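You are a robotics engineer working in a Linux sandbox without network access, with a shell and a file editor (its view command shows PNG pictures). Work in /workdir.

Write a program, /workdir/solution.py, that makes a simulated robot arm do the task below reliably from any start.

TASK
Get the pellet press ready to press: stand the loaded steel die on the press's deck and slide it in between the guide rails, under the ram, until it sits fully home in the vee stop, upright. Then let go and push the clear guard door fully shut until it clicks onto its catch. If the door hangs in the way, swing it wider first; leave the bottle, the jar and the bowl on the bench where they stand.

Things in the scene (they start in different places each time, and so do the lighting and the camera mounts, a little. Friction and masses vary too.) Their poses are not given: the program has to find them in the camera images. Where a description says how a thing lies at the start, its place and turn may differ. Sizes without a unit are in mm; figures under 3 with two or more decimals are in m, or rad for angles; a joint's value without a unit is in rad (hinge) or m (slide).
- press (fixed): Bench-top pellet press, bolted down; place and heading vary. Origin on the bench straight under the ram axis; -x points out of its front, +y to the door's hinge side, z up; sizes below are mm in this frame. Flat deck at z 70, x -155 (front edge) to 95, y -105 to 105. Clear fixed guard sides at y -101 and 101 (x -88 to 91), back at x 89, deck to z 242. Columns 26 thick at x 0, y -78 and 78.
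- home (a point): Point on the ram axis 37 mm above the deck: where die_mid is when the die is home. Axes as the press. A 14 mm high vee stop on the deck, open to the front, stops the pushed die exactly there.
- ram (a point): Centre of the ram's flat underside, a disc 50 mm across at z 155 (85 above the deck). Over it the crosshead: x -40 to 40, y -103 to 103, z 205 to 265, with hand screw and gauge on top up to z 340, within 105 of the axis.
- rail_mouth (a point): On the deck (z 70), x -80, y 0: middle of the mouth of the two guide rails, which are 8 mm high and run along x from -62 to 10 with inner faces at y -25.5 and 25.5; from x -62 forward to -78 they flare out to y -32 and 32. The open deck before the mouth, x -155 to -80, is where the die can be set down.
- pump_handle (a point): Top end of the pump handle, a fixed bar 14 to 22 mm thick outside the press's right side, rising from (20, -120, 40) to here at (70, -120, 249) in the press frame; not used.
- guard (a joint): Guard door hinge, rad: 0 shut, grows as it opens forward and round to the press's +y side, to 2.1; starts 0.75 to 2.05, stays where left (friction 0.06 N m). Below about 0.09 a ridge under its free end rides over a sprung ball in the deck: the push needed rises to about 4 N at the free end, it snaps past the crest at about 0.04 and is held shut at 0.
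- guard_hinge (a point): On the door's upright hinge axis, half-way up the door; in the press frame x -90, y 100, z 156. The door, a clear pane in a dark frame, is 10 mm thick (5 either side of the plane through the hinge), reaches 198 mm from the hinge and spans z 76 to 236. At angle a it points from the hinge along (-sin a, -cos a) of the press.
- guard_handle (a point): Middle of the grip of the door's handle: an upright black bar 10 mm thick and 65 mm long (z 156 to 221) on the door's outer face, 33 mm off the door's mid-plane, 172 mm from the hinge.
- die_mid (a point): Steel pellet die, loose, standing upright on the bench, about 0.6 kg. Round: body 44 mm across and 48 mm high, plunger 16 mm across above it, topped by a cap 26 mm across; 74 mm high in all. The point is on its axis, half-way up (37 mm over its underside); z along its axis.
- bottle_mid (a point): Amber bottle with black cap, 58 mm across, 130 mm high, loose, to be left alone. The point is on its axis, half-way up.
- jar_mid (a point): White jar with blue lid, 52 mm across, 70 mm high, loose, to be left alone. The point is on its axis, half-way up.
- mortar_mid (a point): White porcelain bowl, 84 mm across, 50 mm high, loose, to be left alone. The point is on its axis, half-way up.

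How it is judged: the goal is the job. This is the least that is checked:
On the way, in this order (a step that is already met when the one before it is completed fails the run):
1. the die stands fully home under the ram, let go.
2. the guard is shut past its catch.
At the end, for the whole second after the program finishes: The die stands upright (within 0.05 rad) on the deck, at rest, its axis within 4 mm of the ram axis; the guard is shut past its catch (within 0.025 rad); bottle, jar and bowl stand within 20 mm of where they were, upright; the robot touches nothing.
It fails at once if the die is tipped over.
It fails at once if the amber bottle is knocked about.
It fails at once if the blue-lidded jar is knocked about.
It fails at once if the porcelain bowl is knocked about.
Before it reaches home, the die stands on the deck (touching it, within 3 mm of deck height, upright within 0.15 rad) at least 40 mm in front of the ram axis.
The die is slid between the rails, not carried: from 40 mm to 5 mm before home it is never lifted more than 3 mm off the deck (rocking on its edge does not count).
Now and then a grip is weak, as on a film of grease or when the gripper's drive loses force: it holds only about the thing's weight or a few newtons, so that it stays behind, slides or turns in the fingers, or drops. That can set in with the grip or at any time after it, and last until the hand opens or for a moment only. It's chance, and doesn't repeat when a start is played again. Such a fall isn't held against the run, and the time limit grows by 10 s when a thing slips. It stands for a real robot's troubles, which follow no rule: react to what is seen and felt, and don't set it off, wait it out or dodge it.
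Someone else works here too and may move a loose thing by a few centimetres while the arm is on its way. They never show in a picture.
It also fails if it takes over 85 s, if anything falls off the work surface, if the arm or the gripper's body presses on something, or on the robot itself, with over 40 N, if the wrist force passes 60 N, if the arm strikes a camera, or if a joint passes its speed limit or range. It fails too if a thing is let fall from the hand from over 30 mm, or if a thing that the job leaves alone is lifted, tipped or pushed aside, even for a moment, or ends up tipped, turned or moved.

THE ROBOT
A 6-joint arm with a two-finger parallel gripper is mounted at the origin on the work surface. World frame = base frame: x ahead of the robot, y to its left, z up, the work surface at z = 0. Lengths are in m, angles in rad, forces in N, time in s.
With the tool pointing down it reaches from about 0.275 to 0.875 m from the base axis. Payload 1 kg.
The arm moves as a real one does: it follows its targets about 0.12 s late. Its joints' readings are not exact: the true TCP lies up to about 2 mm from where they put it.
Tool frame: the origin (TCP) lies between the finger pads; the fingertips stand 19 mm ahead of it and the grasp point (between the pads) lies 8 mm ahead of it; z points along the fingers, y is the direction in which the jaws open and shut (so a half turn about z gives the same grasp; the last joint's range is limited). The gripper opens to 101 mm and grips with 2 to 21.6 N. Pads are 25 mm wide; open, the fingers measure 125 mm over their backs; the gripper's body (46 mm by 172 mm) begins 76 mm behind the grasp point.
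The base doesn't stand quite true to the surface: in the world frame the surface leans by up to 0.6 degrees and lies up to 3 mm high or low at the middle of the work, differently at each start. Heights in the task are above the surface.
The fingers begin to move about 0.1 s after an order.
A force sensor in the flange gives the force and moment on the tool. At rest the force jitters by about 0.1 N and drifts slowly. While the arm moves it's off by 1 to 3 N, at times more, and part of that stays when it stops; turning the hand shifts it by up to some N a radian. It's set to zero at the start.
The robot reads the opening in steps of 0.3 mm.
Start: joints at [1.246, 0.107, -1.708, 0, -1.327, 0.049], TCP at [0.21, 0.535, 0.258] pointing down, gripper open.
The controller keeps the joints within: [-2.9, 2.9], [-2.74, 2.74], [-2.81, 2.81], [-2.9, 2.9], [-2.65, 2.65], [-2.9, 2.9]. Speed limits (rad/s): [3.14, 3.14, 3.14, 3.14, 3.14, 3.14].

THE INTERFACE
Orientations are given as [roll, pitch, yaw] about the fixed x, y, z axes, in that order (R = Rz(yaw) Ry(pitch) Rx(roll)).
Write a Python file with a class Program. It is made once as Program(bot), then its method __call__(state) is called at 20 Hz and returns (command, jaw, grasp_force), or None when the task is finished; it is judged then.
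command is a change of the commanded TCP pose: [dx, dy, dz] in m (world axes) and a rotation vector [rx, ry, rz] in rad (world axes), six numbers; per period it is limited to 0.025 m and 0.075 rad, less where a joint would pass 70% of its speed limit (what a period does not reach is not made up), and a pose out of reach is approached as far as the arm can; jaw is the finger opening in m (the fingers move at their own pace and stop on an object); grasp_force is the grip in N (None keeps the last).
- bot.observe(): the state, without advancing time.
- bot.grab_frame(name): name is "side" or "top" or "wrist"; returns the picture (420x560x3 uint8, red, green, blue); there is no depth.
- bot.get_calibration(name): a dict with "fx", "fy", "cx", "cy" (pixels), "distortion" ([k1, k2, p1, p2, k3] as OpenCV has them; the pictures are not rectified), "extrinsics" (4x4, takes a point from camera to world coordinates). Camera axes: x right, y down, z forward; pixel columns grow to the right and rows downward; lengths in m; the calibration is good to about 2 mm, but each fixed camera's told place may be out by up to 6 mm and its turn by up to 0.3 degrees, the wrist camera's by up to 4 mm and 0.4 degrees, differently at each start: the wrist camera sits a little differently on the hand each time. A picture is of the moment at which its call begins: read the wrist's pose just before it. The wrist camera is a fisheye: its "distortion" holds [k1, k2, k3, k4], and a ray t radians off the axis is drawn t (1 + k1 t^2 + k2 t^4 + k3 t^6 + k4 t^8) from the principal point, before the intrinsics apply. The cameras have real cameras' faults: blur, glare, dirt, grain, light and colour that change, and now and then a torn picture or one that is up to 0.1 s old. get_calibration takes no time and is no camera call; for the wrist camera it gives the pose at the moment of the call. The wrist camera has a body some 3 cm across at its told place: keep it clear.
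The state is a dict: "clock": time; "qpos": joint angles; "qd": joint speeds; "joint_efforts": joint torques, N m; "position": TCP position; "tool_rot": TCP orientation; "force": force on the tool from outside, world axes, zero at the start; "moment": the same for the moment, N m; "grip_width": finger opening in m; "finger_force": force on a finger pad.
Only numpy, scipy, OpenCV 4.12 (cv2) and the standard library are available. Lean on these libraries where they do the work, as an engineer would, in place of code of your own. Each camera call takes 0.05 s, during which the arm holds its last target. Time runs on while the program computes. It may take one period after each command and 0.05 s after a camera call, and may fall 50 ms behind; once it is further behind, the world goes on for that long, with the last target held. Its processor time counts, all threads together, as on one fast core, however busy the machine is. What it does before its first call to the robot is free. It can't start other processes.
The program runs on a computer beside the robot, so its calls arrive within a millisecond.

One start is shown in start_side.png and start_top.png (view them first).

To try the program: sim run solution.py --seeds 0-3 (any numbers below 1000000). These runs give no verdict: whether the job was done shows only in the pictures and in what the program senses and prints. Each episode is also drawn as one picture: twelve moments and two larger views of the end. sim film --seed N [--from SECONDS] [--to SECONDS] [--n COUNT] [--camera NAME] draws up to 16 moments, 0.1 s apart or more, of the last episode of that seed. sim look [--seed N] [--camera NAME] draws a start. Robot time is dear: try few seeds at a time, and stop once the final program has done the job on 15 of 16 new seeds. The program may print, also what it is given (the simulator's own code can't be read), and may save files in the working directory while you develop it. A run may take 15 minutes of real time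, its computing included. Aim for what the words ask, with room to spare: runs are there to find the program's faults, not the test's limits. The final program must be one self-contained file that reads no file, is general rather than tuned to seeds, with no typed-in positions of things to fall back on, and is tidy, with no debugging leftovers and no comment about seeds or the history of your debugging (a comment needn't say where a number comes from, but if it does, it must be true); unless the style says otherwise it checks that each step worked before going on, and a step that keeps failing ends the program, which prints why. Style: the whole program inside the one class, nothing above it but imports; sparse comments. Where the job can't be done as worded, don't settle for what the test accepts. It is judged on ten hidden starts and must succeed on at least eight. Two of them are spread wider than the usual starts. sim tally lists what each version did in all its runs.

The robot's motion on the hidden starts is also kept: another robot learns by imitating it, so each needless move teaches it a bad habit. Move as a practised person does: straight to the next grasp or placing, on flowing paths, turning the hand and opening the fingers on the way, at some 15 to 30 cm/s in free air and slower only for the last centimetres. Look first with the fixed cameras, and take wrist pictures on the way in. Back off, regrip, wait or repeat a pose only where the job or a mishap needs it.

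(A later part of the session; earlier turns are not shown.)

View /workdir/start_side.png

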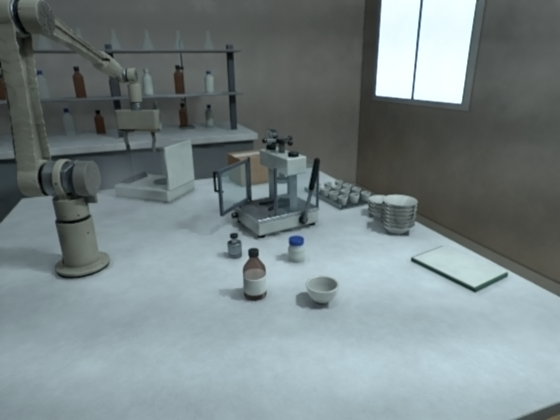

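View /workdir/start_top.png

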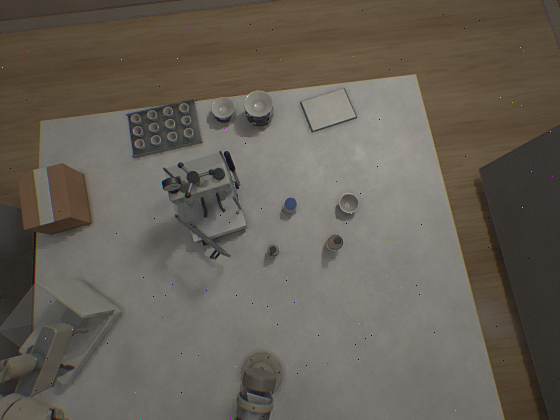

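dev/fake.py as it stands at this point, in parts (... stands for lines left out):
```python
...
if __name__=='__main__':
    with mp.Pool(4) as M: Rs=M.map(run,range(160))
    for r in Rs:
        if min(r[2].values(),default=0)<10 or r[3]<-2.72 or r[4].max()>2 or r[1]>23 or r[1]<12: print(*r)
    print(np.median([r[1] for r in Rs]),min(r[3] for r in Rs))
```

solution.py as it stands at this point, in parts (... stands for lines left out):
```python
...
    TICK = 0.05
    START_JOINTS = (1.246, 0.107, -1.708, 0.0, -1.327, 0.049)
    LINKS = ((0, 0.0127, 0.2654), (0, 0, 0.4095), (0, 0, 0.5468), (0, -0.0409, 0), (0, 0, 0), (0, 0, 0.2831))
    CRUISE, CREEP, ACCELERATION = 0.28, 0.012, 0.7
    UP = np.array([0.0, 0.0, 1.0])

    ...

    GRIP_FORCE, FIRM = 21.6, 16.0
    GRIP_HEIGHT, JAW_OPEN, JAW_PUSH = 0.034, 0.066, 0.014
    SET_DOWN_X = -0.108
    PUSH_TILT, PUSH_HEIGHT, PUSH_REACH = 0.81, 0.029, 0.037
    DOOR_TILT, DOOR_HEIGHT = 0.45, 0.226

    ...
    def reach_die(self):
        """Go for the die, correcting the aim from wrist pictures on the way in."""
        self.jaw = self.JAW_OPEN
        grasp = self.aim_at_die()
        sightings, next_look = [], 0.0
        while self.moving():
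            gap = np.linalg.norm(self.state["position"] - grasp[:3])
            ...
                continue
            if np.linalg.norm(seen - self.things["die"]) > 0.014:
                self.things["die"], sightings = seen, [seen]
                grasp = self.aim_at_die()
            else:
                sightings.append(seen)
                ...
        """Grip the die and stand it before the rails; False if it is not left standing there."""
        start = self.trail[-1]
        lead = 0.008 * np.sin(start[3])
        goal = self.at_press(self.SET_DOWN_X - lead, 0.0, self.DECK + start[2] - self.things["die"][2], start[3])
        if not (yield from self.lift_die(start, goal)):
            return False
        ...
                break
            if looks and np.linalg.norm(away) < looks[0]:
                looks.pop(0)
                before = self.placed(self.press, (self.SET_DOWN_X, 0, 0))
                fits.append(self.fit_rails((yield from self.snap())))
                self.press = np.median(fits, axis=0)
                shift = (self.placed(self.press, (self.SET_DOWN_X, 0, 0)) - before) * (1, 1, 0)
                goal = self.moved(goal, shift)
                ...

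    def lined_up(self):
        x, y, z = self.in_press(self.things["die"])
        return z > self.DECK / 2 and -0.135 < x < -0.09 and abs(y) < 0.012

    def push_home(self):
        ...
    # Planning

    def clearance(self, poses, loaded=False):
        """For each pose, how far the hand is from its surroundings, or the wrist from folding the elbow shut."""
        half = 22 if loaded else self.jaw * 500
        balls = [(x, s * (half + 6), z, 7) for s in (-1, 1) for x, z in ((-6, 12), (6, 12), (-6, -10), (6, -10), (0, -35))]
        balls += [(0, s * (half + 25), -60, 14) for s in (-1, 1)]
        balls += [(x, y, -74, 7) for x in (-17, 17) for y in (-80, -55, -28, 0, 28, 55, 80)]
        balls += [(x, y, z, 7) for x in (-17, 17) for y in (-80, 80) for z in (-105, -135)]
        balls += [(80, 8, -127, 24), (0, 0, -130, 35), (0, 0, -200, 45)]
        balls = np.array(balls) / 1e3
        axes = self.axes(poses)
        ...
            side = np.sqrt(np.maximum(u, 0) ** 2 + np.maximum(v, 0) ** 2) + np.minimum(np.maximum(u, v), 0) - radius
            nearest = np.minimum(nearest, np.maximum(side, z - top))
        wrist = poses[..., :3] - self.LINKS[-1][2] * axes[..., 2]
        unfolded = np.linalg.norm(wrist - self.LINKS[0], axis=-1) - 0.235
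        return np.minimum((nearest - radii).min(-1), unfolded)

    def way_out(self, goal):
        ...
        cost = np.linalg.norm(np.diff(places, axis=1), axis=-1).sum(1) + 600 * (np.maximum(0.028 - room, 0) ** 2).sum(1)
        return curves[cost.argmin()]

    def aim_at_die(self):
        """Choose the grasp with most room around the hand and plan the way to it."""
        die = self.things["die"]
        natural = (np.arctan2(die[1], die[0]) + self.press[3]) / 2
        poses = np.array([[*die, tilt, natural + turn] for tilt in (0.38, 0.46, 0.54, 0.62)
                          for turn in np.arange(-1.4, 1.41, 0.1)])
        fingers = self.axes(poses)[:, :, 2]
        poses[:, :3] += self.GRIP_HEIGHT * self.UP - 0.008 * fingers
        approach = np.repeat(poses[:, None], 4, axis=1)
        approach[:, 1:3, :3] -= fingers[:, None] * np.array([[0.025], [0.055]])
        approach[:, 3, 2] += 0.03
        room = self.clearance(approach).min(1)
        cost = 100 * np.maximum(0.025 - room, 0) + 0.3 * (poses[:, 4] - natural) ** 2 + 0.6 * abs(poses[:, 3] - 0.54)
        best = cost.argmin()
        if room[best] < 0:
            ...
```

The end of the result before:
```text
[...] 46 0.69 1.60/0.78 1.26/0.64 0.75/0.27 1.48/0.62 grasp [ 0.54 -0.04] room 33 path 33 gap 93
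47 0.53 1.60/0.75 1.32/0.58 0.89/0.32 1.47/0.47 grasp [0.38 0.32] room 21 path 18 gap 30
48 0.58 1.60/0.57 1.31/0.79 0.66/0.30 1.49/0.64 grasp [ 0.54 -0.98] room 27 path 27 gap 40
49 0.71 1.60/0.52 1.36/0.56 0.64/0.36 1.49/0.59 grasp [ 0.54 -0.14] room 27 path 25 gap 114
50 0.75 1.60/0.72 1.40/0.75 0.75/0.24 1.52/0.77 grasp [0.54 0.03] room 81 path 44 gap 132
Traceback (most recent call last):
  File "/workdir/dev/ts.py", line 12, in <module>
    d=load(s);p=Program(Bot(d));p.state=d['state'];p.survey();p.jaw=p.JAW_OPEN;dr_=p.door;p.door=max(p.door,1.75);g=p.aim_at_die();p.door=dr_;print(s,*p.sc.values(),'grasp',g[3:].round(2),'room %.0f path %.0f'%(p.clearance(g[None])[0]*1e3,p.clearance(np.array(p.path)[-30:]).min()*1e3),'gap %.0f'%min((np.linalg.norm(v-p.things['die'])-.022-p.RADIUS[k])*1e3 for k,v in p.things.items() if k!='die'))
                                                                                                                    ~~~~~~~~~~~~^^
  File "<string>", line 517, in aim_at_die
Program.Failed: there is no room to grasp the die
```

```bash
cd /workdir; python3 - <<'E'
s=open('solution.py').read()
a=s.index("    def aim_at_die(");b=s.index("        fingers = self.axes(poses)[:, :, 2]")
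s=s[:a]+'''    def aim_at_die(self, earlier=None):
        """Choose a grasp with room around the hand, turned no more than need be, and plan the way to it."""
        die = self.things["die"]
        bearing = np.arctan2(die[1], die[0])
        natural = (0.54, (bearing + self.press[3]) / 2) if earlier is None else earlier[3:]
        poses = np.array([[*die, tilt, bearing + turn] for tilt in (0.2, 0.29, 0.38, 0.46, 0.54, 0.62)
                          for turn in np.arange(-2.2, 2.21, 0.1)])
'''+s[b:]
s=s.replace("cost = 100 * np.maximum(0.025 - room, 0) + 0.3 * (poses[:, 4] - natural) ** 2 + 0.6 * abs(poses[:, 3] - 0.54)","cost = 5000 * np.maximum(0.028 - room, 0) ** 2 + (poses[:, 3:] - natural) ** 2 @ (4, 0.3)")
s=s.replace("                grasp = self.aim_at_die()\n","                grasp = self.aim_at_die(grasp)\n")
s=s.replace('''        unfolded = np.linalg.norm(wrist - self.LINKS[0], axis=-1) - 0.235
        return np.minimum((nearest - radii).min(-1), unfolded)''','''        stretch = np.linalg.norm(wrist - self.LINKS[0], axis=-1)
        return np.minimum((nearest - radii).min(-1), np.minimum(stretch - 0.235, 0.92 - stretch))''').replace("or the wrist from folding the elbow shut","or the elbow from its limits")
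s=s.replace('''        goal = self.at_press(self.SET_DOWN_X - lead, 0.0,''','''        camera_lead = self.axes(np.r_[start[:4], 0.0])[0] @ self.CAMERA - lead
        spot = (min(-0.108, -0.078 - camera_lead), 0.0, 0.0)  # keeps the camera off the crosshead
        goal = self.at_press(spot[0] - lead, 0.0,''').replace("(self.SET_DOWN_X, 0, 0)","spot").replace("    SET_DOWN_X = -0.108\n","")
s=s.replace("    CRUISE, CREEP","    CAMERA = np.array([0.080, 0.008, -0.127])\n    CRUISE, CREEP").replace("(80, 8, -127, 24)","(*self.CAMERA * 1e3, 24)").replace("-0.135 < x < -0.09","-0.145 < x < -0.088")
open('solution.py','w').write(s)
w=open('dev/wrap.txt').read().replace("def aim_at_die(s):\n        r = super().aim_at_die()","def aim_at_die(s, *a):\n        r = super().aim_at_die(*a)")
open('dev/wrap.txt','w').write(w)
E
sed -i 's/range(160)/range(500)/; s/r\[4\].max()>2 /r[4].max()>2.6 /; s/r\[1\]>23/r[1]>21/' dev/fake.py
OMP_NUM_THREADS=1 OPENBLAS_NUM_THREADS=1 python3 dev/fake.py; python3 dev/ts.py | sed 's/ .*grasp//' | paste - - -
```

```text
0 18.3 {'widen': -8690, 'reach': -8569, 'carry': -8487} -2.5459920647575687 [1.61 1.35 1.79] [ 0.7   0.06  0.   -0.09] 0.7714859261870878 [ 0.45 -0.32]
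1 14.8 {'reach': -8638, 'carry': -8481} -2.5829592311870404 [1.6  1.33 1.86] [ 0.68  0.15  0.   -0.02] 1.9832442812784168 [ 0.47 -0.16]
2 17.3 {'widen': -8663, 'reach': -8565, 'carry': -8473} -2.489630110060798 [1.21 1.33 1.6 ] [0.65 0.06 0.   0.43] 0.869490724775626 [ 0.5  -0.23]
3 18.3 {'widen': -8686, 'reach': -8564, 'carry': -8519} -2.5034488723058295 [1.21 1.36 1.61] [0.63 0.05 0.   0.42] 1.506810646883678 [ 0.59 -0.37]
4 18.7 {'widen': -8667, 'reach': -8568, 'carry': -8496} -2.292422630370231 [1.17 1.33 1.61] [0.73 0.09 0.   0.54] 0.8550868310642828 [ 0.47 -0.4 ]
5 17.0 {'widen': -8688, 'reach': -8568, 'carry': -8492} -2.4102226965281885 [0.33 1.35 0.51] [0.72 0.13 0.   0.23] 1.121541794114584 [ 0.66 -0.14]
6 18.9 {'widen': -8660, 'reach': -8566, 'carry': -8494} -2.427293085317362 [0.63 1.33 1.8 ] [0.68 0.07 0.   0.13] 1.236845795264247 [ 0.57 -0.45]
7 17.4 {'widen': -8689, 'reach': -8566, 'carry': -8494} -2.384224352333318 [1.13 1.35 1.35] [0.7  0.15 0.   0.41] 1.0427693469877695 [ 0.7  -0.16]
8 16.7 {'reach': -8638, 'carry': -8526} -2.477089439415898 [1.57 1.36 1.78] [0.66 0.16 0.   0.1 ] 1.7751136165660375 [ 0.43 -0.39]
9 15.2 {'reach': -8638, 'carry': -8481} -2.390017130139252 [1.12 1.33 1.34] [0.72 0.06 0.   0.29] 1.7607943077962322 [ 0.6  -0.26]
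10 17.5 {'widen': -8666, 'reach': -8567, 'carry': -8480} -2.3189941354179004 [1.17 1.33 1.57] [0.73 0.05 0.   0.44] 0.9440667600066264 [ 0.65 -0.24]
11 18.5 {'widen': -8689, 'reach': -8564, 'carry': -8489} -2.498783107509426 [1.05 1.35 1.21] [0.64 0.09 0.   0.29] 0.7872957108835279 [ 0.58 -0.38]
12 18.0 {'widen': -8652, 'reach': -8568, 'carry': -8490} -2.6818178217225173 [1.62 1.33 1.86] [0.65 0.15 0.   0.01] 0.9830788335435399 [ 0.35 -0.27]
13 19.0 {'widen': -8690, 'reach': -8567, 'carry': -8506} -2.307853187371126 [1.14 1.35 1.4 ] [0.72 0.14 0.   0.43] 1.0898802698414194 [ 0.69 -0.45]
14 15.1 {'reach': -8638, 'carry': -8483} -2.4625015330506517 [1.16 1.33 1.44] [0.72 0.07 0.   0.36] 1.8681544226483726 [ 0.49 -0.28]
15 17.1 {'widen': -8689, 'reach': -8568, 'carry': -8485} -2.611934796797596 [1.21 1.35 1.3 ] [0.7  0.13 0.   0.11] 0.8082896283975445 [ 0.54 -0.1 ]
16 18.2 {'widen': -8656, 'reach': -8568, 'carry': -8492} -2.498824264032299 [1.61 1.33 1.79] [ 0.69  0.08  0.   -0.06] 1.202503415566794 [ 0.49 -0.38]
17 18.7 {'widen': -8690, 'reach': -8567, 'carry': -8496} -2.4722817673110273 [1.11 1.35 1.37] [0.72 0.04 0.   0.26] 1.2285039241635527 [ 0.35 -0.42]
18 17.4 {'widen': -8687, 'reach': -8567, 'carry': -8477} -2.626053021740586 [1.46 1.35 1.57] [0.67 0.12 0.   0.07] 0.8575423933975512 [ 0.46 -0.18]
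19 17.5 {'widen': -8658, 'reach': -8568, 'carry': -8492} -2.5753752400948557 [1.6  1.33 1.76] [0.67 0.15 0.   0.07] 0.8280631853592847 [ 0.58 -0.11]
20 19.0 {'widen': -8650, 'reach': -8567, 'carry': -8560} -2.5205200817771076 [1.62 1.33 1.79] [ 0.65  0.08  0.   -0.04] 1.4293908572346121 [ 0.63 -0.5 ]
21 18.9 {'widen': -8664, 'reach': -8567, 'carry': -8499} -2.427873385060121 [1.14 1.33 1.37] [0.71 0.1  0.   0.36] 0.8658272347988716 [ 0.43 -0.42]
22 15.8 {'reach': -8638, 'carry': -8485} -2.508523703862121 [1.57 1.33 1.7 ] [ 0.66  0.05  0.   -0.06] 1.5991491938811957 [ 0.52 -0.36]
23 19.2 {'widen': -8688, 'reach': -8569, 'carry': -8494} -2.5334275754311393 [1.61 1.35 2.04] [ 0.7   0.11  0.   -0.03] 0.8978204651707281 [ 0.5  -0.35]
24 18.0 {'widen': -8658, 'reach': -8569, 'carry': -8588} -2.478157204271563 [1.07 1.33 1.24] [0.66 0.08 0.   0.27] 1.4083196974511925 [ 0.6  -0.32]
25 16.7 {'widen': -8686, 'reach': -8565, 'carry': -8484} -2.588908808095295 [0.89 1.35 1.71] [0.64 0.02 0.   0.03] 1.2284380860872148 [ 0.56 -0.16]
26 14.5 {'reach': -8638, 'carry': -8490} -2.468814991714989 [1.6  1.33 1.76] [ 0.68  0.05  0.   -0.07] 1.6767156650467476 [ 0.54 -0.14]
27 18.5 {'widen': -8659, 'reach': -8568, 'carry': -8492} -2.4517857249551005 [1.53 1.33 1.66] [ 0.7   0.06  0.   -0.04] 1.170668978098366 [ 0.61 -0.38]
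28 19.6 {'widen': -8664, 'reach': -8567, 'carry': -8506} -2.3200472742960816 [1.11 1.33 1.32] [0.72 0.14 0.   0.4 ] 0.791858181148102 [ 0.64 -0.47]
29 17.6 {'widen': -8686, 'reach': -8564, 'carry': -8476} -2.537497166385861 [0.79 1.35 0.92] [0.63 0.09 0.   0.23] 1.0947641781183743 [ 0.63 -0.23]
30 17.7 {'widen': -8648, 'reach': -8567, 'carry': -8521} -2.531256596308859 [1.63 1.33 1.82] [ 0.65  0.08  0.   -0.06] 1.5203835840411233 [ 0.67 -0.33]
31 18.3 {'widen': -8690, 'reach': -8581, 'carry': -8514} -2.323420582662217 [1.17 1.46 2.16] [0.73 0.03 0.   0.34] 1.3643081177730076 [ 0.6  -0.41]
32 16.6 {'widen': -8655, 'reach': -8565, 'carry': -8488} -2.5786664772974164 [0.82 1.33 1.32] [0.64 0.1  0.   0.14] 1.169815733835085 [ 0.56 -0.11]
33 18.7 {'widen': -8662, 'reach': -8566, 'carry': -8503} -2.41862438759011 [1.2  1.33 1.6 ] [0.67 0.1  0.   0.5 ] 1.0805244195484425 [ 0.43 -0.48]
34 16.9 {'reach': -8638, 'carry': -8501} -2.571233067490402 [1.63 1.36 1.82] [0.62 0.14 0.   0.05] 1.5963796872201907 [ 0.62 -0.42]
35 16.7 {'reach': -8638, 'carry': -8499} -2.488696081942668 [1.2  1.33 1.65] [0.66 0.08 0.   0.52] 1.9808734044709595 [ 0.55 -0.46]
36 17.6 {'widen': -8688, 'reach': -8594, 'carry': -8516} -2.471328883546317 [1.21 1.36 1.64] [0.64 0.08 0.   0.49] 1.2744018097690668 [ 0.67 -0.23]
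37 15.3 {'reach': -8638, 'carry': -8481} -2.3758087057062127 [1.59 1.33 1.84] [ 0.7   0.11  0.   -0.07] 1.6636421412426343 [ 0.65 -0.2 ]
38 17.9 {'widen': -8686, 'reach': -8566, 'carry': -8498} -2.448501732330123 [1.2  1.35 1.52] [0.68 0.05 0.   0.37] 1.5749982081404186 [ 0.4  -0.47]
39 17.6 {'widen': -8655, 'reach': -8568, 'carry': -8485} -2.623622989471425 [1.61 1.33 1.79] [ 0.68  0.1   0.   -0.03] 1.1483025389481567 [ 0.43 -0.29]
40 19.5 {'widen': -8665, 'reach': -8567, 'carry': -8546} -2.3346513694992646 [1.19 1.33 1.58] [0.71 0.12 0.   0.52] 0.8275476780582064 [ 0.57 -0.48]
41 16.2 {'reach': -8638, 'carry': -8525} -2.4571771603254153 [1.56 1.33 1.78] [ 0.73  0.13  0.   -0.03] 1.825084511709968 [ 0.47 -0.32]
42 16.3 {'reach': -8638, 'carry': -8518} -2.314651504525207 [1.19 1.33 1.57] [0.71 0.08 0.   0.46] 1.6565784377771728 [ 0.62 -0.35]
43 15.5 {'reach': -8638, 'carry': -8528} -2.3980197886778423 [1.58 1.33 1.72] [ 0.7   0.03  0.   -0.11] 1.840976357264339 [ 0.64 -0.27]
44 17.2 {'reach': -8638, 'carry': -8499} -2.5305290638988884 [0.56 1.33 0.86] [0.63 0.06 0.   0.16] 2.0099391325877485 [ 0.6  -0.49]
45 16.5 {'reach': -8638, 'carry': -8502} -2.5306712914294893 [1.18 1.42 1.48] [0.69 0.09 0.   0.4 ] 1.805200597112489 [ 0.37 -0.45]
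46 18.2 {'widen': -8659, 'reach': -8568, 'carry': -8499} -2.49356626180342 [0.68 1.33 1.17] [0.73 0.03 0.   0.07] 1.5584056269199729 [ 0.37 -0.45]
47 17.5 {'widen': -8690, 'reach': -8573, 'carry': -8491} -2.4384298681310654 [0.31 1.35 0.57] [0.71 0.13 0.   0.2 ] 0.8848425385422596 [ 0.61 -0.16]
48 16.8 {'reach': -8638, 'carry': -8502} -2.508497540226384 [0.71 1.41 1.29] [0.67 0.1  0.   0.23] 1.652839475209623 [ 0.39 -0.46]
49 18.2 {'widen': -8650, 'reach': -8566, 'carry': -8502} -2.5959901839408523 [0.68 1.33 1.17] [0.66 0.1  0.   0.15] 1.5608090713795975 [ 0.36 -0.44]
50 14.5 {'reach': -8638, 'carry': -8484} -2.4239273153478327 [0.55 1.33 0.58] [0.71 0.14 0.   0.25] 2.0154838249821463 [ 0.55 -0.12]
51 17.4 {'widen': -8690, 'reach': -8574, 'carry': -8479} -2.6641927730679527 [0.89 1.35 0.94] [0.73 0.06 0.   0.05] 1.0394040824872872 [ 0.4  -0.18]
52 19.8 {'widen': -8663, 'reach': -8566, 'carry': -8502} -2.3731792910904383 [0.8  1.33 0.91] [0.69 0.1  0.   0.23] 0.7583064039540995 [ 0.69 -0.47]
53 15.3 {'reach': -8638, 'carry': -8477} -2.5869586271014704 [1.35 1.33 1.45] [0.62 0.12 0.   0.11] 1.9630152627060342 [ 0.56 -0.23]
54 18.2 {'widen': -8647, 'reach': -8568, 'carry': -8526} -2.5890170232495486 [1.63 1.33 1.85] [ 0.65  0.09  0.   -0.07] 1.5006716226948256 [ 0.4  -0.43]
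55 18.2 {'widen': -8658, 'reach': -8570, 'carry': -8541} -2.4780890965946925 [1.56 1.33 1.73] [0.72 0.14 0.   0.03] 1.0491262957955418 [ 0.47 -0.24]
56 15.3 {'reach': -8638, 'carry': -8479} -2.486966406582881 [1.16 1.33 1.71] [0.71 0.02 0.   0.55] 1.6919854757609403 [ 0.52 -0.3 ]
57 18.4 {'widen': -8690, 'reach': -8566, 'carry': -8495} -2.4295393999896904 [1.19 1.35 1.56] [0.7  0.09 0.   0.45] 1.192415750216299 [ 0.37 -0.39]
58 18.8 {'widen': -8653, 'reach': -8568, 'carry': -8496} -2.555483631994172 [1.62 1.33 1.8 ] [0.66 0.14 0.   0.05] 1.0209466052999667 [ 0.54 -0.38]
59 17.9 {'widen': -8651, 'reach': -8576, 'carry': -8493} -2.6294574917509888 [1.6  1.33 1.85] [ 0.69  0.14  0.   -0.04] 1.2406584912783918 [ 0.39 -0.28]
60 14.8 {'reach': -8638, 'carry': -8501} -2.523851173812486 [1.54 1.33 1.66] [ 0.66  0.02  0.   -0.08] 2.0376389776920103 [ 0.55 -0.16]
61 16.4 {'reach': -8638, 'carry': -8544} -2.407155362590119 [1.05 1.33 2.24] [0.66 0.13 0.   0.34] 1.6719012875028552 [ 0.43 -0.3 ]
62 17.8 {'widen': -8689, 'reach': -8566, 'carry': -8488} -2.3868962034821344 [1.16 1.35 1.42] [0.69 0.12 0.   0.41] 1.1242119280620926 [ 0.57 -0.31]
63 18.1 {'widen': -8647, 'reach': -8569, 'carry': -8495} -2.63397434072839 [1.61 1.33 1.84] [0.69 0.16 0.   0.01] 1.4068738958894016 [ 0.41 -0.34]
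64 17.7 {'widen': -8659, 'reach': -8571, 'carry': -8487} -2.6127716659641553 [1.57 1.33 1.78] [ 0.73  0.09  0.   -0.08] 1.1641264116029935 [ 0.5  -0.26]
65 18.0 {'widen': -8686, 'reach': -8565, 'carry': -8482} -2.584438052972981 [0.76 1.35 0.81] [0.63 0.09 0.   0.13] 1.0472820803081064 [ 0.57 -0.29]
66 16.6 {'widen': -8638, 'reach': -8571, 'carry': -8485} -2.642952669320746 [1.57 1.33 1.81] [ 0.73  0.12  0.   -0.07] 1.5615299470606083 [ 0.4  -0.19]
67 17.4 {'widen': -8689, 'reach': -8565, 'carry': -8483} -2.4450178525591553 [1.1  1.36 1.29] [0.67 0.04 0.   0.23] 1.1364154083424152 [ 0.69 -0.19]
68 16.3 {'widen': -8652, 'reach': -8571, 'carry': -8478} -2.68194097502399 [1.02 1.33 1.17] [0.68 0.14 0.   0.34] 1.5641130065454887 [ 0.41 -0.18]
69 15.4 {'reach': -8638, 'carry': -8484} -2.6303525791847 [1.2  1.36 1.57] [0.69 0.09 0.   0.47] 1.7051885366538921 [ 0.36 -0.27]
70 16.2 {'reach': -8638, 'carry': -8494} -2.6147913730223302 [1.3  1.39 1.4 ] [0.67 0.12 0.   0.1 ] 2.004791143312991 [ 0.36 -0.35]
71 16.5 {'widen': -8656, 'reach': -8565, 'carry': -8475} -2.5748621486362615 [1.19 1.33 1.48] [0.65 0.09 0.   0.4 ] 1.5751893813032636 [ 0.46 -0.22]
72 18.1 {'widen': -8663, 'reach': -8568, 'carry': -8553} -2.4376354986436297 [0.46 1.33 0.59] [0.72 0.02 0.   0.04] 0.8985062079739121 [ 0.62 -0.28]
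73 14.7 {'reach': -8638, 'carry': -8487} -2.4948286567244833 [0.91 1.33 0.97] [0.68 0.06 0.   0.06] 2.0307042902448633 [ 0.51 -0.18]
74 16.3 {'reach': -8638, 'carry': -8500} -2.526842916822115 [1.12 1.39 1.34] [0.73 0.09 0.   0.34] 1.619958619563862 [ 0.39 -0.41]
75 14.9 {'reach': -8638, 'carry': -8482} -2.6194268367587608 [1.19 1.4  1.5 ] [0.65 0.04 0.   0.33] 1.6396312863459375 [ 0.49 -0.21]
76 14.5 {'reach': -8638, 'carry': -8476} -2.5340219680757934 [0.96 1.33 1.08] [0.72 0.16 0.   0.34] 1.6871511588738306 [ 0.49 -0.11]
77 17.4 {'widen': -8659, 'reach': -8568, 'carry': -8507} -2.4685737552951132 [1.32 1.33 1.42] [0.71 0.1  0.   0.05] 1.1847891684213065 [ 0.62 -0.24]
78 15.1 {'reach': -8638, 'carry': -8478} -2.479313625234718 [0.49 1.33 0.76] [0.67 0.15 0.   0.23] 1.8382666650326804 [ 0.6  -0.19]
79 17.8 {'widen': -8669, 'reach': -8592, 'carry': -8491} -2.2720650187614337 [1.16 1.33 1.66] [0.73 0.03 0.   0.51] 0.796470529263915 [ 0.68 -0.25]
80 17.0 {'widen': -8655, 'reach': -8569, 'carry': -8475} -2.4973634048007862 [1.53 1.33 1.66] [ 0.71  0.02  0.   -0.1 ] 1.5231193980672393 [ 0.54 -0.25]
81 17.9 {'widen': -8688, 'reach': -8567, 'carry': -8554} -2.401387109698703 [1.19 1.36 1.67] [0.67 0.05 0.   0.5 ] 1.5436035090434423 [ 0.62 -0.41]
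82 16.9 {'reach': -8638, 'carry': -8534} -2.236900473467033 [1.52 1.33 1.68] [0.74 0.14 0.   0.03] 2.0241890368467272 [ 0.53 -0.35]
83 17.9 {'widen': -8661, 'reach': -8565, 'carry': -8568} -2.4963304923220933 [1.19 1.33 1.5 ] [0.66 0.03 0.   0.31] 1.1497253500197993 [ 0.54 -0.32]
84 14.6 {'reach': -8638, 'carry': -8488} -2.441469082382169 [1.1  1.33 1.3 ] [0.71 0.15 0.   0.39] 1.8991162121270857 [ 0.62 -0.14]
85 18.7 {'widen': -8654, 'reach': -8564, 'carry': -8550} -2.5570979894317034 [0.64 1.33 1.13] [0.63 0.09 0.   0.19] 1.3714884957583173 [ 0.46 -0.48]
86 18.7 {'widen': -8689, 'reach': -8566, 'carry': -8492} -2.415629517352797 [1.17 1.35 1.66] [0.69 0.04 0.   0.3 ] 1.2343073355357712 [ 0.46 -0.44]
87 19.4 {'widen': -8650, 'reach': -8569, 'carry': -8573} -2.417625715588681 [1.62 1.33 1.81] [ 0.69  0.13  0.   -0.  ] 1.3750984443901193 [ 0.67 -0.5 ]
88 14.9 {'reach': -8638, 'carry': -8475} -2.568167727821839 [1.1  1.33 1.28] [0.64 0.12 0.   0.35] 1.645529794933883 [ 0.48 -0.21]
89 18.5 {'widen': -8663, 'reach': -8566, 'carry': -8490} -2.5729691161439017 [1.13 1.33 1.34] [0.69 0.13 0.   0.38] 0.7755592930786399 [ 0.48 -0.33]
90 16.9 {'widen': -8655, 'reach': -8622, 'carry': -8474} -2.666987995399661 [0.5  1.34 0.8 ] [0.66 0.12 0.   0.23] 1.2938552805956238 [ 0.4  -0.14]
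91 18.8 {'widen': -8687, 'reach': -8565, 'carry': -8546} -2.4587097925716734 [1.17 1.35 1.41] [0.65 0.15 0.   0.44] 1.1302836370330165 [ 0.54 -0.41]
92 17.5 {'widen': -8689, 'reach': -8566, 'carry': -8481} -2.5236756129882645 [0.65 1.35 0.77] [0.69 0.03 0.   0.12] 1.183699414326016 [ 0.52 -0.32]
93 16.4 {'widen': -8688, 'reach': -8568, 'carry': -8503} -2.3517426700058293 [0.7  1.35 1.65] [0.74 0.1  0.   0.19] 1.3152376917500015 [ 0.65 -0.1 ]
94 19.3 {'widen': -8661, 'reach': -8565, 'carry': -8565} -2.4580440392520386 [1.11 1.33 1.3 ] [0.65 0.13 0.   0.37] 0.8095113944357176 [ 0.53 -0.43]
95 18.8 {'widen': -8650, 'reach': -8569, 'carry': -8543} -2.4283274731865507 [1.61 1.33 1.84] [0.68 0.15 0.   0.03] 1.244866391071348 [ 0.54 -0.39]
96 17.2 {'widen': -8657, 'reach': -8567, 'carry': -8482} -2.399013625806448 [0.73 1.33 0.79] [0.71 0.12 0.   0.25] 1.3867381165295054 [ 0.68 -0.24]
97 16.2 {'reach': -8638, 'carry': -8496} -2.6092951361707475 [0.94 1.4  1.06] [0.7  0.08 0.   0.23] 2.021992824196923 [ 0.35 -0.38]
98 17.9 {'widen': -8656, 'reach': -8572, 'carry': -8488} -2.5021754196949906 [1.54 1.33 1.82] [ 0.73  0.14  0.   -0.07] 1.1284700179878775 [ 0.58 -0.26]
99 16.7 {'reach': -8638, 'carry': -8554} -2.40358455972854 [0.76 1.35 2.12] [0.68 0.1  0.   0.23] 2.013842283777077 [ 0.44 -0.35]
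100 19.4 {'widen': -8691, 'reach': -8568, 'carry': -8537} -2.371837812937028 [1.16 1.35 1.24] [0.72 0.1  0.   0.08] 0.8058370419024748 [ 0.69 -0.38]
101 17.3 {'widen': -8689, 'reach': -8567, 'carry': -8489} -2.3449625156951877 [1.17 1.35 1.51] [0.73 0.07 0.   0.41] 1.5186616407982352 [ 0.49 -0.35]
102 17.9 {'widen': -8688, 'reach': -8564, 'carry': -8487} -2.5254001298398725 [1.2  1.35 1.53] [0.64 0.1  0.   0.44] 1.136438307788385 [ 0.39 -0.35]
103 16.8 {'reach': -8638, 'carry': -8543} -2.5237295976877965 [1.3  1.34 1.39] [0.66 0.05 0.   0.  ] 1.8682322392714619 [ 0.46 -0.45]
104 18.4 {'widen': -8689, 'reach': -8569, 'carry': -8490} -2.6810241297315667 [1.51 1.35 1.64] [0.72 0.12 0.   0.03] 0.9130354673232244 [ 0.37 -0.27]
< truncated lines 106-414 >
...ach': -8567, 'carry': -8486} -2.66379640215818 [1.62 1.33 1.87] [ 0.63  0.09  0.   -0.1 ] 0.8520525651286638 [ 0.42 -0.3 ]
414 16.8 {'widen': -8657, 'reach': -8566, 'carry': -8480} -2.6495980786910733 [0.93 1.33 1.04] [0.67 0.1  0.   0.25] 1.4094699504277186 [ 0.38 -0.23]
415 18.4 {'widen': -8687, 'reach': -8567, 'carry': -8505} -2.3409120219354698 [1.17 1.35 1.47] [0.71 0.12 0.   0.45] 1.4685763467585555 [ 0.57 -0.48]
416 17.4 {'widen': -8647, 'reach': -8566, 'carry': -8505} -2.6026789495744245 [1.38 1.33 1.6 ] [0.62 0.09 0.   0.05] 1.5206168711119914 [ 0.54 -0.28]
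417 17.8 {'widen': -8691, 'reach': -8567, 'carry': -8489} -2.334834586624247 [1.17 1.35 1.51] [0.73 0.08 0.   0.43] 1.2645969215474606 [ 0.59 -0.35]
418 18.2 {'widen': -8650, 'reach': -8576, 'carry': -8561} -2.4178450215862424 [1.63 1.33 1.85] [0.66 0.16 0.   0.03] 1.135129018562991 [ 0.69 -0.2 ]
419 19.6 {'widen': -8690, 'reach': -8568, 'carry': -8508} -2.323324167439111 [0.59 1.35 1.03] [0.74 0.13 0.   0.2 ] 0.9545397132296057 [ 0.52 -0.48]
420 17.4 {'widen': -8689, 'reach': -8574, 'carry': -8486} -2.3126910762288286 [1.18 1.35 1.55] [0.71 0.15 0.   0.55] 1.2841515126446605 [ 0.68 -0.25]
421 15.5 {'reach': -8638, 'carry': -8483} -2.614021771670503 [0.78 1.35 1.07] [0.64 0.05 0.   0.06] 1.8388367014281324 [ 0.37 -0.32]
422 18.1 {'widen': -8688, 'reach': -8567, 'carry': -8487} -2.456782434497119 [0.57 1.35 0.71] [0.69 0.12 0.   0.16] 1.065547745664026 [ 0.63 -0.3 ]
423 18.4 {'widen': -8688, 'reach': -8566, 'carry': -8505} -2.361524706342467 [1.19 1.35 1.63] [0.69 0.1  0.   0.54] 1.436382628004496 [ 0.69 -0.48]
424 14.4 {'reach': -8638, 'carry': -8472} -2.5178913962381335 [0.71 1.33 1.23] [0.71 0.06 0.   0.07] 1.7800773936271403 [ 0.47 -0.14]
425 17.1 {'reach': -8638, 'carry': -8500} -2.5891111399759605 [1.54 1.33 1.67] [ 0.63  0.04  0.   -0.05] 1.696770868535671 [ 0.6  -0.49]
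426 17.8 {'widen': -8659, 'reach': -8567, 'carry': -8581} -2.5191984537674257 [1.49 1.33 1.6 ] [ 0.68  0.04  0.   -0.05] 1.2145158993730591 [ 0.49 -0.23]
427 16.8 {'reach': -8638, 'carry': -8548} -2.3781330426853793 [1.13 1.33 1.34] [0.69 0.15 0.   0.41] 1.6116800055771523 [ 0.59 -0.41]
428 17.9 {'widen': -8688, 'reach': -8566, 'carry': -8490} -2.441006936791805 [1.05 1.35 1.21] [0.7 0.1 0.  0.3] 1.1599315373765242 [ 0.49 -0.35]
429 15.7 {'reach': -8663, 'carry': -8495} -2.35381383088728 [1.2  1.37 1.55] [0.69 0.03 0.   0.35] 1.9083627607442895 [ 0.62 -0.34]
430 16.6 {'reach': -8638, 'carry': -8493} -2.3750728203849794 [1.19 1.33 1.59] [0.71 0.12 0.   0.54] 1.7771737619858325 [ 0.65 -0.38]
431 16.0 {'widen': -8649, 'reach': -8565, 'carry': -8470} -2.6009575132933125 [0.74 1.33 1.33] [0.63 0.14 0.   0.26] 1.4795154833649031 [ 0.54 -0.07]
432 16.7 {'reach': -8638, 'carry': -8498} -2.4030562715039303 [1.61 1.33 1.81] [ 0.7   0.1   0.   -0.04] 1.728784377216412 [ 0.68 -0.39]
433 15.1 {'reach': -8641, 'carry': -8482} -2.664220146693261 [1.47 1.34 1.58] [0.66 0.1  0.   0.05] 1.788595545625019 [ 0.38 -0.21]
434 16.3 {'widen': -8648, 'reach': -8573, 'carry': -8477} -2.656803998597667 [1.62 1.33 1.86] [ 0.65  0.11  0.   -0.05] 1.3797246993139467 [ 0.37 -0.15]
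435 18.7 {'widen': -8655, 'reach': -8568, 'carry': -8506} -2.4957681870333017 [1.34 1.33 1.44] [0.71 0.08 0.   0.02] 1.3938039480292779 [ 0.42 -0.48]
436 16.4 {'reach': -8638, 'carry': -8490} -2.528520779743211 [1.61 1.33 1.78] [ 0.65  0.08  0.   -0.04] 1.9447846827611506 [ 0.63 -0.36]
437 16.7 {'reach': -8638, 'carry': -8501} -2.5120727059117764 [0.99 1.33 1.05] [0.65 0.13 0.   0.16] 1.9523092100194677 [ 0.47 -0.45]
438 16.2 {'reach': -8638, 'carry': -8528} -2.4722852823876433 [1.13 1.33 1.37] [0.72 0.12 0.   0.38] 1.8550759813849982 [ 0.45 -0.36]
439 18.1 {'widen': -8689, 'reach': -8568, 'carry': -8521} -2.429663409898167 [1.17 1.35 1.57] [0.74 0.1  0.   0.51] 1.5488348570657315 [ 0.37 -0.37]
440 15.1 {'reach': -8638, 'carry': -8486} -2.399478617880434 [1.   1.33 1.52] [0.74 0.03 0.   0.13] 1.8104219643486348 [ 0.64 -0.28]
441 15.8 {'reach': -8660, 'carry': -8481} -2.4719239124092356 [0.93 1.35 1.04] [0.64 0.1  0.   0.26] 1.942377548550816 [ 0.62 -0.29]
442 16.5 {'widen': -8652, 'reach': -8569, 'carry': -8487} -2.6711050984010933 [1.6  1.33 1.87] [ 0.67  0.13  0.   -0.05] 1.123777817345656 [ 0.39 -0.09]
443 15.4 {'reach': -8663, 'carry': -8516} -2.454603891959058 [1.16 1.36 1.41] [0.63 0.08 0.   0.35] 1.8082787878922038 [ 0.57 -0.24]
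444 16.0 {'reach': -8638, 'carry': -8532} -2.2910852008512124 [1.18 1.33 1.71] [0.72 0.04 0.   0.36] 1.838216724075062 [ 0.51 -0.35]
445 18.1 {'widen': -8689, 'reach': -8566, 'carry': -8496} -2.406676538480783 [1.2  1.36 1.58] [0.68 0.02 0.   0.37] 1.3689963782959806 [ 0.57 -0.47]
446 17.4 {'widen': -8690, 'reach': -8568, 'carry': -8479} -2.6730906488510833 [0.91 1.35 0.98] [0.71 0.12 0.   0.13] 0.8603020275425933 [ 0.43 -0.16]
447 17.5 {'reach': -8638, 'carry': -8583} -2.3600818256357035 [0.66 1.33 2.28] [0.7  0.11 0.   0.15] 1.6590717525878809 [ 0.64 -0.16]
448 18.4 {'widen': -8686, 'reach': -8566, 'carry': -8554} -2.534098040173347 [0.94 1.36 1.06] [0.62 0.04 0.   0.18] 1.297149062297764 [ 0.66 -0.39]
449 19.0 {'widen': -8668, 'reach': -8583, 'carry': -8546} -2.269058416998754 [1.16 1.33 1.68] [0.73 0.04 0.   0.55] 0.8070593866620291 [ 0.65 -0.41]
450 18.8 {'widen': -8665, 'reach': -8566, 'carry': -8526} -2.3846427517623314 [1.19 1.33 1.68] [0.68 0.03 0.   0.48] 0.929682412857135 [ 0.46 -0.46]
451 16.1 {'reach': -8638, 'carry': -8487} -2.5959905659550664 [1.19 1.36 1.68] [0.67 0.05 0.   0.5 ] 1.7503434971266245 [ 0.37 -0.38]
452 16.9 {'widen': -8691, 'reach': -8567, 'carry': -8493} -2.289985343872847 [1.17 1.36 1.58] [0.74 0.02 0.   0.42] 1.460572122510572 [ 0.65 -0.26]
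453 18.5 {'reach': -8668, 'carry': -8587} -2.4612645598341687 [0.49 1.41 2.24] [0.64 0.08 0.   0.19] 1.8659694878168986 [ 0.59 -0.38]
454 21.3 {'widen': -8686, 'reach': -8581, 'carry': -8700} -2.5557114872919033 [1.27 1.57 2.25] [0.63 0.09 0.   0.07] 0.9368280354059624 [ 0.68 -0.43]
455 15.1 {'reach': -8638, 'carry': -8479} -2.507279269626483 [1.53 1.33 1.9 ] [ 0.67  0.16  0.   -0.09] 2.048396235609391 [ 0.51 -0.15]
456 16.4 {'reach': -8638, 'carry': -8551} -2.468242366958282 [1.61 1.33 1.77] [ 0.68  0.08  0.   -0.04] 1.7313049759189425 [ 0.53 -0.36]
457 18.2 {'widen': -8644, 'reach': -8569, 'carry': -8502} -2.4625992410867017 [1.58 1.33 1.89] [ 0.67  0.14  0.   -0.07] 1.5538974360071658 [ 0.56 -0.42]
458 17.3 {'widen': -8689, 'reach': -8568, 'carry': -8478} -2.6621984830680927 [1.59 1.35 1.74] [ 0.69  0.06  0.   -0.06] 0.869471730441189 [ 0.39 -0.18]
459 18.9 {'widen': -8689, 'reach': -8568, 'carry': -8500} -2.3410728888027696 [0.61 1.35 0.81] [0.72 0.07 0.   0.1 ] 1.1210925615381588 [ 0.63 -0.47]
460 16.9 {'widen': -8652, 'reach': -8564, 'carry': -8480} -2.6422226958792785 [0.95 1.33 1.23] [0.62 0.14 0.   0.33] 1.4110974583080598 [ 0.38 -0.25]
461 18.9 {'widen': -8654, 'reach': -8571, 'carry': -8543} -2.358922249375247 [1.58 1.33 1.83] [ 0.72  0.08  0.   -0.12] 1.3506748520415748 [ 0.68 -0.43]
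462 15.7 {'reach': -8638, 'carry': -8485} -2.4123395575767552 [0.61 1.33 0.99] [0.73 0.08 0.   0.15] 2.0195401123603975 [ 0.52 -0.31]
463 17.5 {'reach': -8642, 'carry': -8583} -2.3523365123481903 [0.74 1.41 2.27] [0.73 0.06 0.   0.07] 1.9908341011017698 [ 0.63 -0.26]
464 18.8 {'widen': -8664, 'reach': -8566, 'carry': -8495} -2.405138306761689 [1.19 1.33 1.67] [0.69 0.09 0.   0.56] 0.9756891782469709 [ 0.4  -0.41]
465 17.2 {'widen': -8691, 'reach': -8567, 'carry': -8492} -2.321067460318702 [1.17 1.35 1.5 ] [0.73 0.04 0.   0.36] 1.2942462830067836 [ 0.63 -0.29]
466 17.1 {'reach': -8663, 'carry': -8501} -2.456728794987323 [1.11 1.37 1.31] [0.64 0.06 0.   0.28] 1.807820108422738 [ 0.67 -0.49]
467 17.5 {'widen': -8688, 'reach': -8566, 'carry': -8484} -2.473910332230258 [1.19 1.35 1.5 ] [0.68 0.11 0.   0.43] 1.2740186497315449 [ 0.5  -0.29]
468 17.5 {'widen': -8690, 'reach': -8574, 'carry': -8480} -2.6526650581852684 [1.   1.35 1.07] [0.72 0.15 0.   0.15] 0.8322748233702294 [ 0.38 -0.12]
469 19.2 {'widen': -8653, 'reach': -8569, 'carry': -8520} -2.39452504235048 [1.62 1.33 1.82] [0.68 0.16 0.   0.03] 1.043913254482546 [ 0.51 -0.46]
470 17.6 {'widen': -8687, 'reach': -8567, 'carry': -8491} -2.479372711699381 [1.11 1.35 1.18] [0.68 0.04 0.   0.  ] 1.1251839796507492 [ 0.68 -0.2 ]
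471 16.6 {'reach': -8689, 'carry': -8611} -2.501950038831762 [1.25 1.38 1.33] [ 0.67  0.02  0.   -0.03] 1.9659061238629094 [ 0.67 -0.24]
472 19.7 {'widen': -8664, 'reach': -8566, 'carry': -8486} -2.597876005053407 [1.2  1.33 2.04] [0.68 0.09 0.   0.42] 0.8053120626928257 [ 0.41 -0.32]
473 18.8 {'widen': -8689, 'reach': -8567, 'carry': -8500} -2.4048805363419707 [0.54 1.35 0.9 ] [0.71 0.08 0.   0.13] 1.0917907329463379 [ 0.53 -0.47]
474 19.1 {'widen': -8690, 'reach': -8567, 'carry': -8505} -2.4190786817868815 [1.17 1.35 1.47] [0.72 0.07 0.   0.38] 1.2375988676765024 [ 0.36 -0.49]
475 16.7 {'reach': -8644, 'carry': -8537} -2.5566635090740935 [1.62 1.33 1.86] [ 0.63  0.11  0.   -0.05] 1.9480059594605692 [ 0.62 -0.38]
476 17.9 {'widen': -8662, 'reach': -8564, 'carry': -8482} -2.5010225448293286 [1.2  1.33 1.69] [0.62 0.08 0.   0.55] 0.9702009759966101 [ 0.41 -0.32]
477 16.4 {'widen': -8657, 'reach': -8567, 'carry': -8484} -2.374229589904144 [0.87 1.33 1.07] [0.72 0.11 0.   0.26] 1.484274462994525 [ 0.67 -0.12]
478 16.9 {'widen': -8687, 'reach': -8567, 'carry': -8476} -2.6757562816707425 [1.07 1.35 1.13] [0.67 0.07 0.   0.05] 1.036157881386183 [ 0.39 -0.18]
479 15.9 {'reach': -8638, 'carry': -8480} -2.5253747501651276 [1.34 1.33 1.43] [0.65 0.1  0.   0.07] 2.001887195740876 [ 0.68 -0.23]
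480 17.2 {'reach': -8638, 'carry': -8507} -2.3834984114639712 [0.6  1.33 1.05] [0.71 0.11 0.   0.16] 2.0191398858278595 [ 0.51 -0.5 ]
481 14.1 {'reach': -8638, 'carry': -8474} -2.602623067200962 [1.29 1.33 1.39] [0.72 0.11 0.   0.07] 1.8141590717385059 [ 0.47 -0.09]
482 16.1 {'reach': -8638, 'carry': -8521} -2.504130733522451 [1.19 1.37 1.55] [0.71 0.05 0.   0.4 ] 1.8605163056109053 [ 0.41 -0.41]
483 17.8 {'widen': -8657, 'reach': -8571, 'carry': -8481} -2.5537040448661124 [0.82 1.45 2.2 ] [0.63 0.06 0.   0.2 ] 1.3806678490363202 [ 0.68 -0.11]
484 17.4 {'widen': -8687, 'reach': -8564, 'carry': -8523} -2.494052464778991 [1.19 1.35 1.47] [0.63 0.15 0.   0.48] 1.0455476880250063 [ 0.61 -0.2 ]
485 17.2 {'widen': -8658, 'reach': -8579, 'carry': -8513} -2.4273132983203487 [1.08 1.33 1.25] [0.68 0.07 0.   0.27] 1.5123709493487631 [ 0.62 -0.27]
486 16.8 {'reach': -8638, 'carry': -8508} -2.496494294886818 [1.5  1.34 1.86] [ 0.72  0.16  0.   -0.11] 1.7452109219441547 [ 0.43 -0.42]
487 16.6 {'widen': -8690, 'reach': -8566, 'carry': -8469} -2.4116011912245536 [1.2  1.36 1.64] [0.68 0.05 0.   0.48] 1.2802486601110514 [ 0.59 -0.19]
488 17.5 {'widen': -8688, 'reach': -8575, 'carry': -8541} -2.4866307792844204 [1.2  1.38 1.72] [0.62 0.02 0.   0.49] 1.3891113612633659 [ 0.68 -0.18]
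489 17.7 {'widen': -8659, 'reach': -8566, 'carry': -8489} -2.3833933885326135 [0.99 1.33 1.12] [0.7  0.14 0.   0.32] 1.2327645146427544 [ 0.61 -0.31]
490 17.7 {'widen': -8662, 'reach': -8565, 'carry': -8479} -2.482043273478628 [1.21 1.33 1.58] [0.66 0.06 0.   0.43] 0.999000759623298 [ 0.51 -0.3 ]
491 17.0 {'widen': -8662, 'reach': -8569, 'carry': -8480} -2.4640743580367865 [1.47 1.33 1.59] [0.71 0.15 0.   0.09] 0.867961861798552 [ 0.63 -0.08]
492 17.3 {'widen': -8657, 'reach': -8589, 'carry': -8480} -2.658603662665033 [0.73 1.33 0.81] [0.69 0.13 0.   0.26] 1.2663359419829279 [ 0.4  -0.18]
493 15.6 {'reach': -8638, 'carry': -8489} -2.5827653649427913 [1.07 1.33 1.25] [0.72 0.13 0.   0.35] 1.6997171245126115 [ 0.4  -0.28]
494 17.8 {'widen': -8660, 'reach': -8567, 'carry': -8495} -2.310683295161107 [1.13 1.33 1.4 ] [0.73 0.13 0.   0.41] 1.5001722244758593 [ 0.62 -0.38]
495 17.9 {'widen': -8654, 'reach': -8567, 'carry': -8501} -2.37184118064291 [0.96 1.33 1.07] [0.69 0.14 0.   0.32] 1.5120876189850116 [ 0.66 -0.4 ]
496 14.7 {'reach': -8657, 'carry': -8479} -2.67670656869772 [0.61 1.34 0.65] [0.73 0.07 0.   0.08] 2.0342944002380055 [ 0.4  -0.14]
497 18.6 {'widen': -8660, 'reach': -8566, 'carry': -8543} -2.4151385873852744 [1.19 1.33 1.48] [0.68 0.11 0.   0.42] 1.4424138646887512 [ 0.69 -0.47]
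498 16.2 {'widen': -8646, 'reach': -8572, 'carry': -8481} -2.679840188135795 [1.51 1.33 1.87] [ 0.71  0.15  0.   -0.12] 1.4993516407054845 [ 0.45 -0.11]
499 18.6 {'widen': -8691, 'reach': -8569, 'carry': -8490} -2.361033677195952 [1.37 1.35 1.55] [0.73 0.09 0.   0.02] 0.871378633445479 [ 0.56 -0.32]
17.4 -2.687212244334339
0 [0.54 0.22] room 22 path 22 gap 37	1 [0.38 1.07] room 27 path 24 gap 34	2 [ 0.54 -0.17] room 76 path 69 gap 80
3 [0.62 0.54] room 27 path 27 gap 93	4 [0.54 0.62] room 28 path 28 gap 33	5 [ 0.38 -0.66] room 27 path 26 gap 50
6 [ 0.54 -0.38] room 27 path 27 gap 50	7 [ 0.54 -0.07] room 86 path 53 gap 103	8 [ 0.54 -0.15] room 86 path 66 gap 103
9 [0.62 0.39] room 30 path 30 gap 63	10 [0.54 0.17] room 28 path 24 gap 42	11 [ 0.54 -0.25] room 30 path 30 gap 63
12 [ 0.54 -0.52] room 29 path 23 gap 105	13 [ 0.54 -0.08] room 54 path 37 gap 75	14 [0.54 1.73] room 24 path 24 gap 39
15 [0.38 0.74] room 27 path 27 gap 34	16 [ 0.54 -0.04] room 28 path 28 gap 87	17 [ 0.54 -0.28] room 29 path 29 gap 51
18 [ 0.29 -0.56] room 24 path 20 gap 62	19 [ 0.54 -0.27] room 31 path 21 gap 46	20 [ 0.54 -0.16] room 45 path 24 gap 99
21 [ 0.54 -0.55] room 33 path 33 gap 70	22 [ 0.54 -0.03] room 33 path 23 gap 112	23 [0.62 0.87] room 27 path 27 gap 52
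24 [ 0.54 -1.25] room 26 path 26 gap 40	25 [ 0.54 -0.28] room 58 path 58 gap 69	26 [ 0.54 -0.23] room 74 path 69 gap 72
27 [0.46 0.89] room 23 path 22 gap 36	28 [0.54 0.24] room 28 path 28 gap 35	29 [ 0.54 -0.08] room 62 path 42 gap 129
30 [0.54 1.4 ] room 26 path 26 gap 88	31 [ 0.54 -1.29] room 26 path 26 gap 31	32 [ 0.54 -0.37] room 74 path 74 gap 85
33 [ 0.38 -0.73] room 31 path 28 gap 45	34 [ 0.54 -0.15] room 63 path 34 gap 76	35 [0.54 0.  ] room 37 path 37 gap 77
36 [ 0.54 -0.26] room 63 path 62 gap 132	37 [ 0.54 -0.73] room 26 path 26 gap 35	38 [0.54 0.11] room 27 path 27 gap 102
39 [ 0.54 -0.15] room 28 path 28 gap 65	40 [ 0.54 -0.32] room 36 path 36 gap 85	41 [ 0.54 -0.56] room 28 path 28 gap 45
42 [ 0.54 -0.79] room 26 path 26 gap 49	43 [0.54 0.07] room 28 path 26 gap 64	44 [0.54 1.25] room 22 path 22 gap 46
45 [ 0.38 -0.08] room 27 path 26 gap 47	46 [ 0.54 -0.08] room 29 path 29 gap 93	47 [0.38 0.29] room 20 path 19 gap 30
48 [ 0.54 -0.98] room 27 path 27 gap 40	49 [ 0.54 -0.05] room 33 path 28 gap 114	50 [0.54 0.02] room 82 path 43 gap 132
51 [ 0.54 -2.71] room 25 path 25 gap 30	52 [0.62 0.23] room 26 path 24 gap 41	53 [0.54 0.41] room 29 path 29 gap 132
54 [ 0.54 -0.86] room 28 path 23 gap 36	55 [ 0.54 -0.27] room 90 path 30 gap 104	56 [0.54 1.25] room 25 path 25 gap 34
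57 [ 0.54 -0.29] room 20 path 20 gap 37	58 [0.54 0.77] room 25 path 25 gap 48	59 [ 0.62 -1.26] room 31 path -8 gap 56
```

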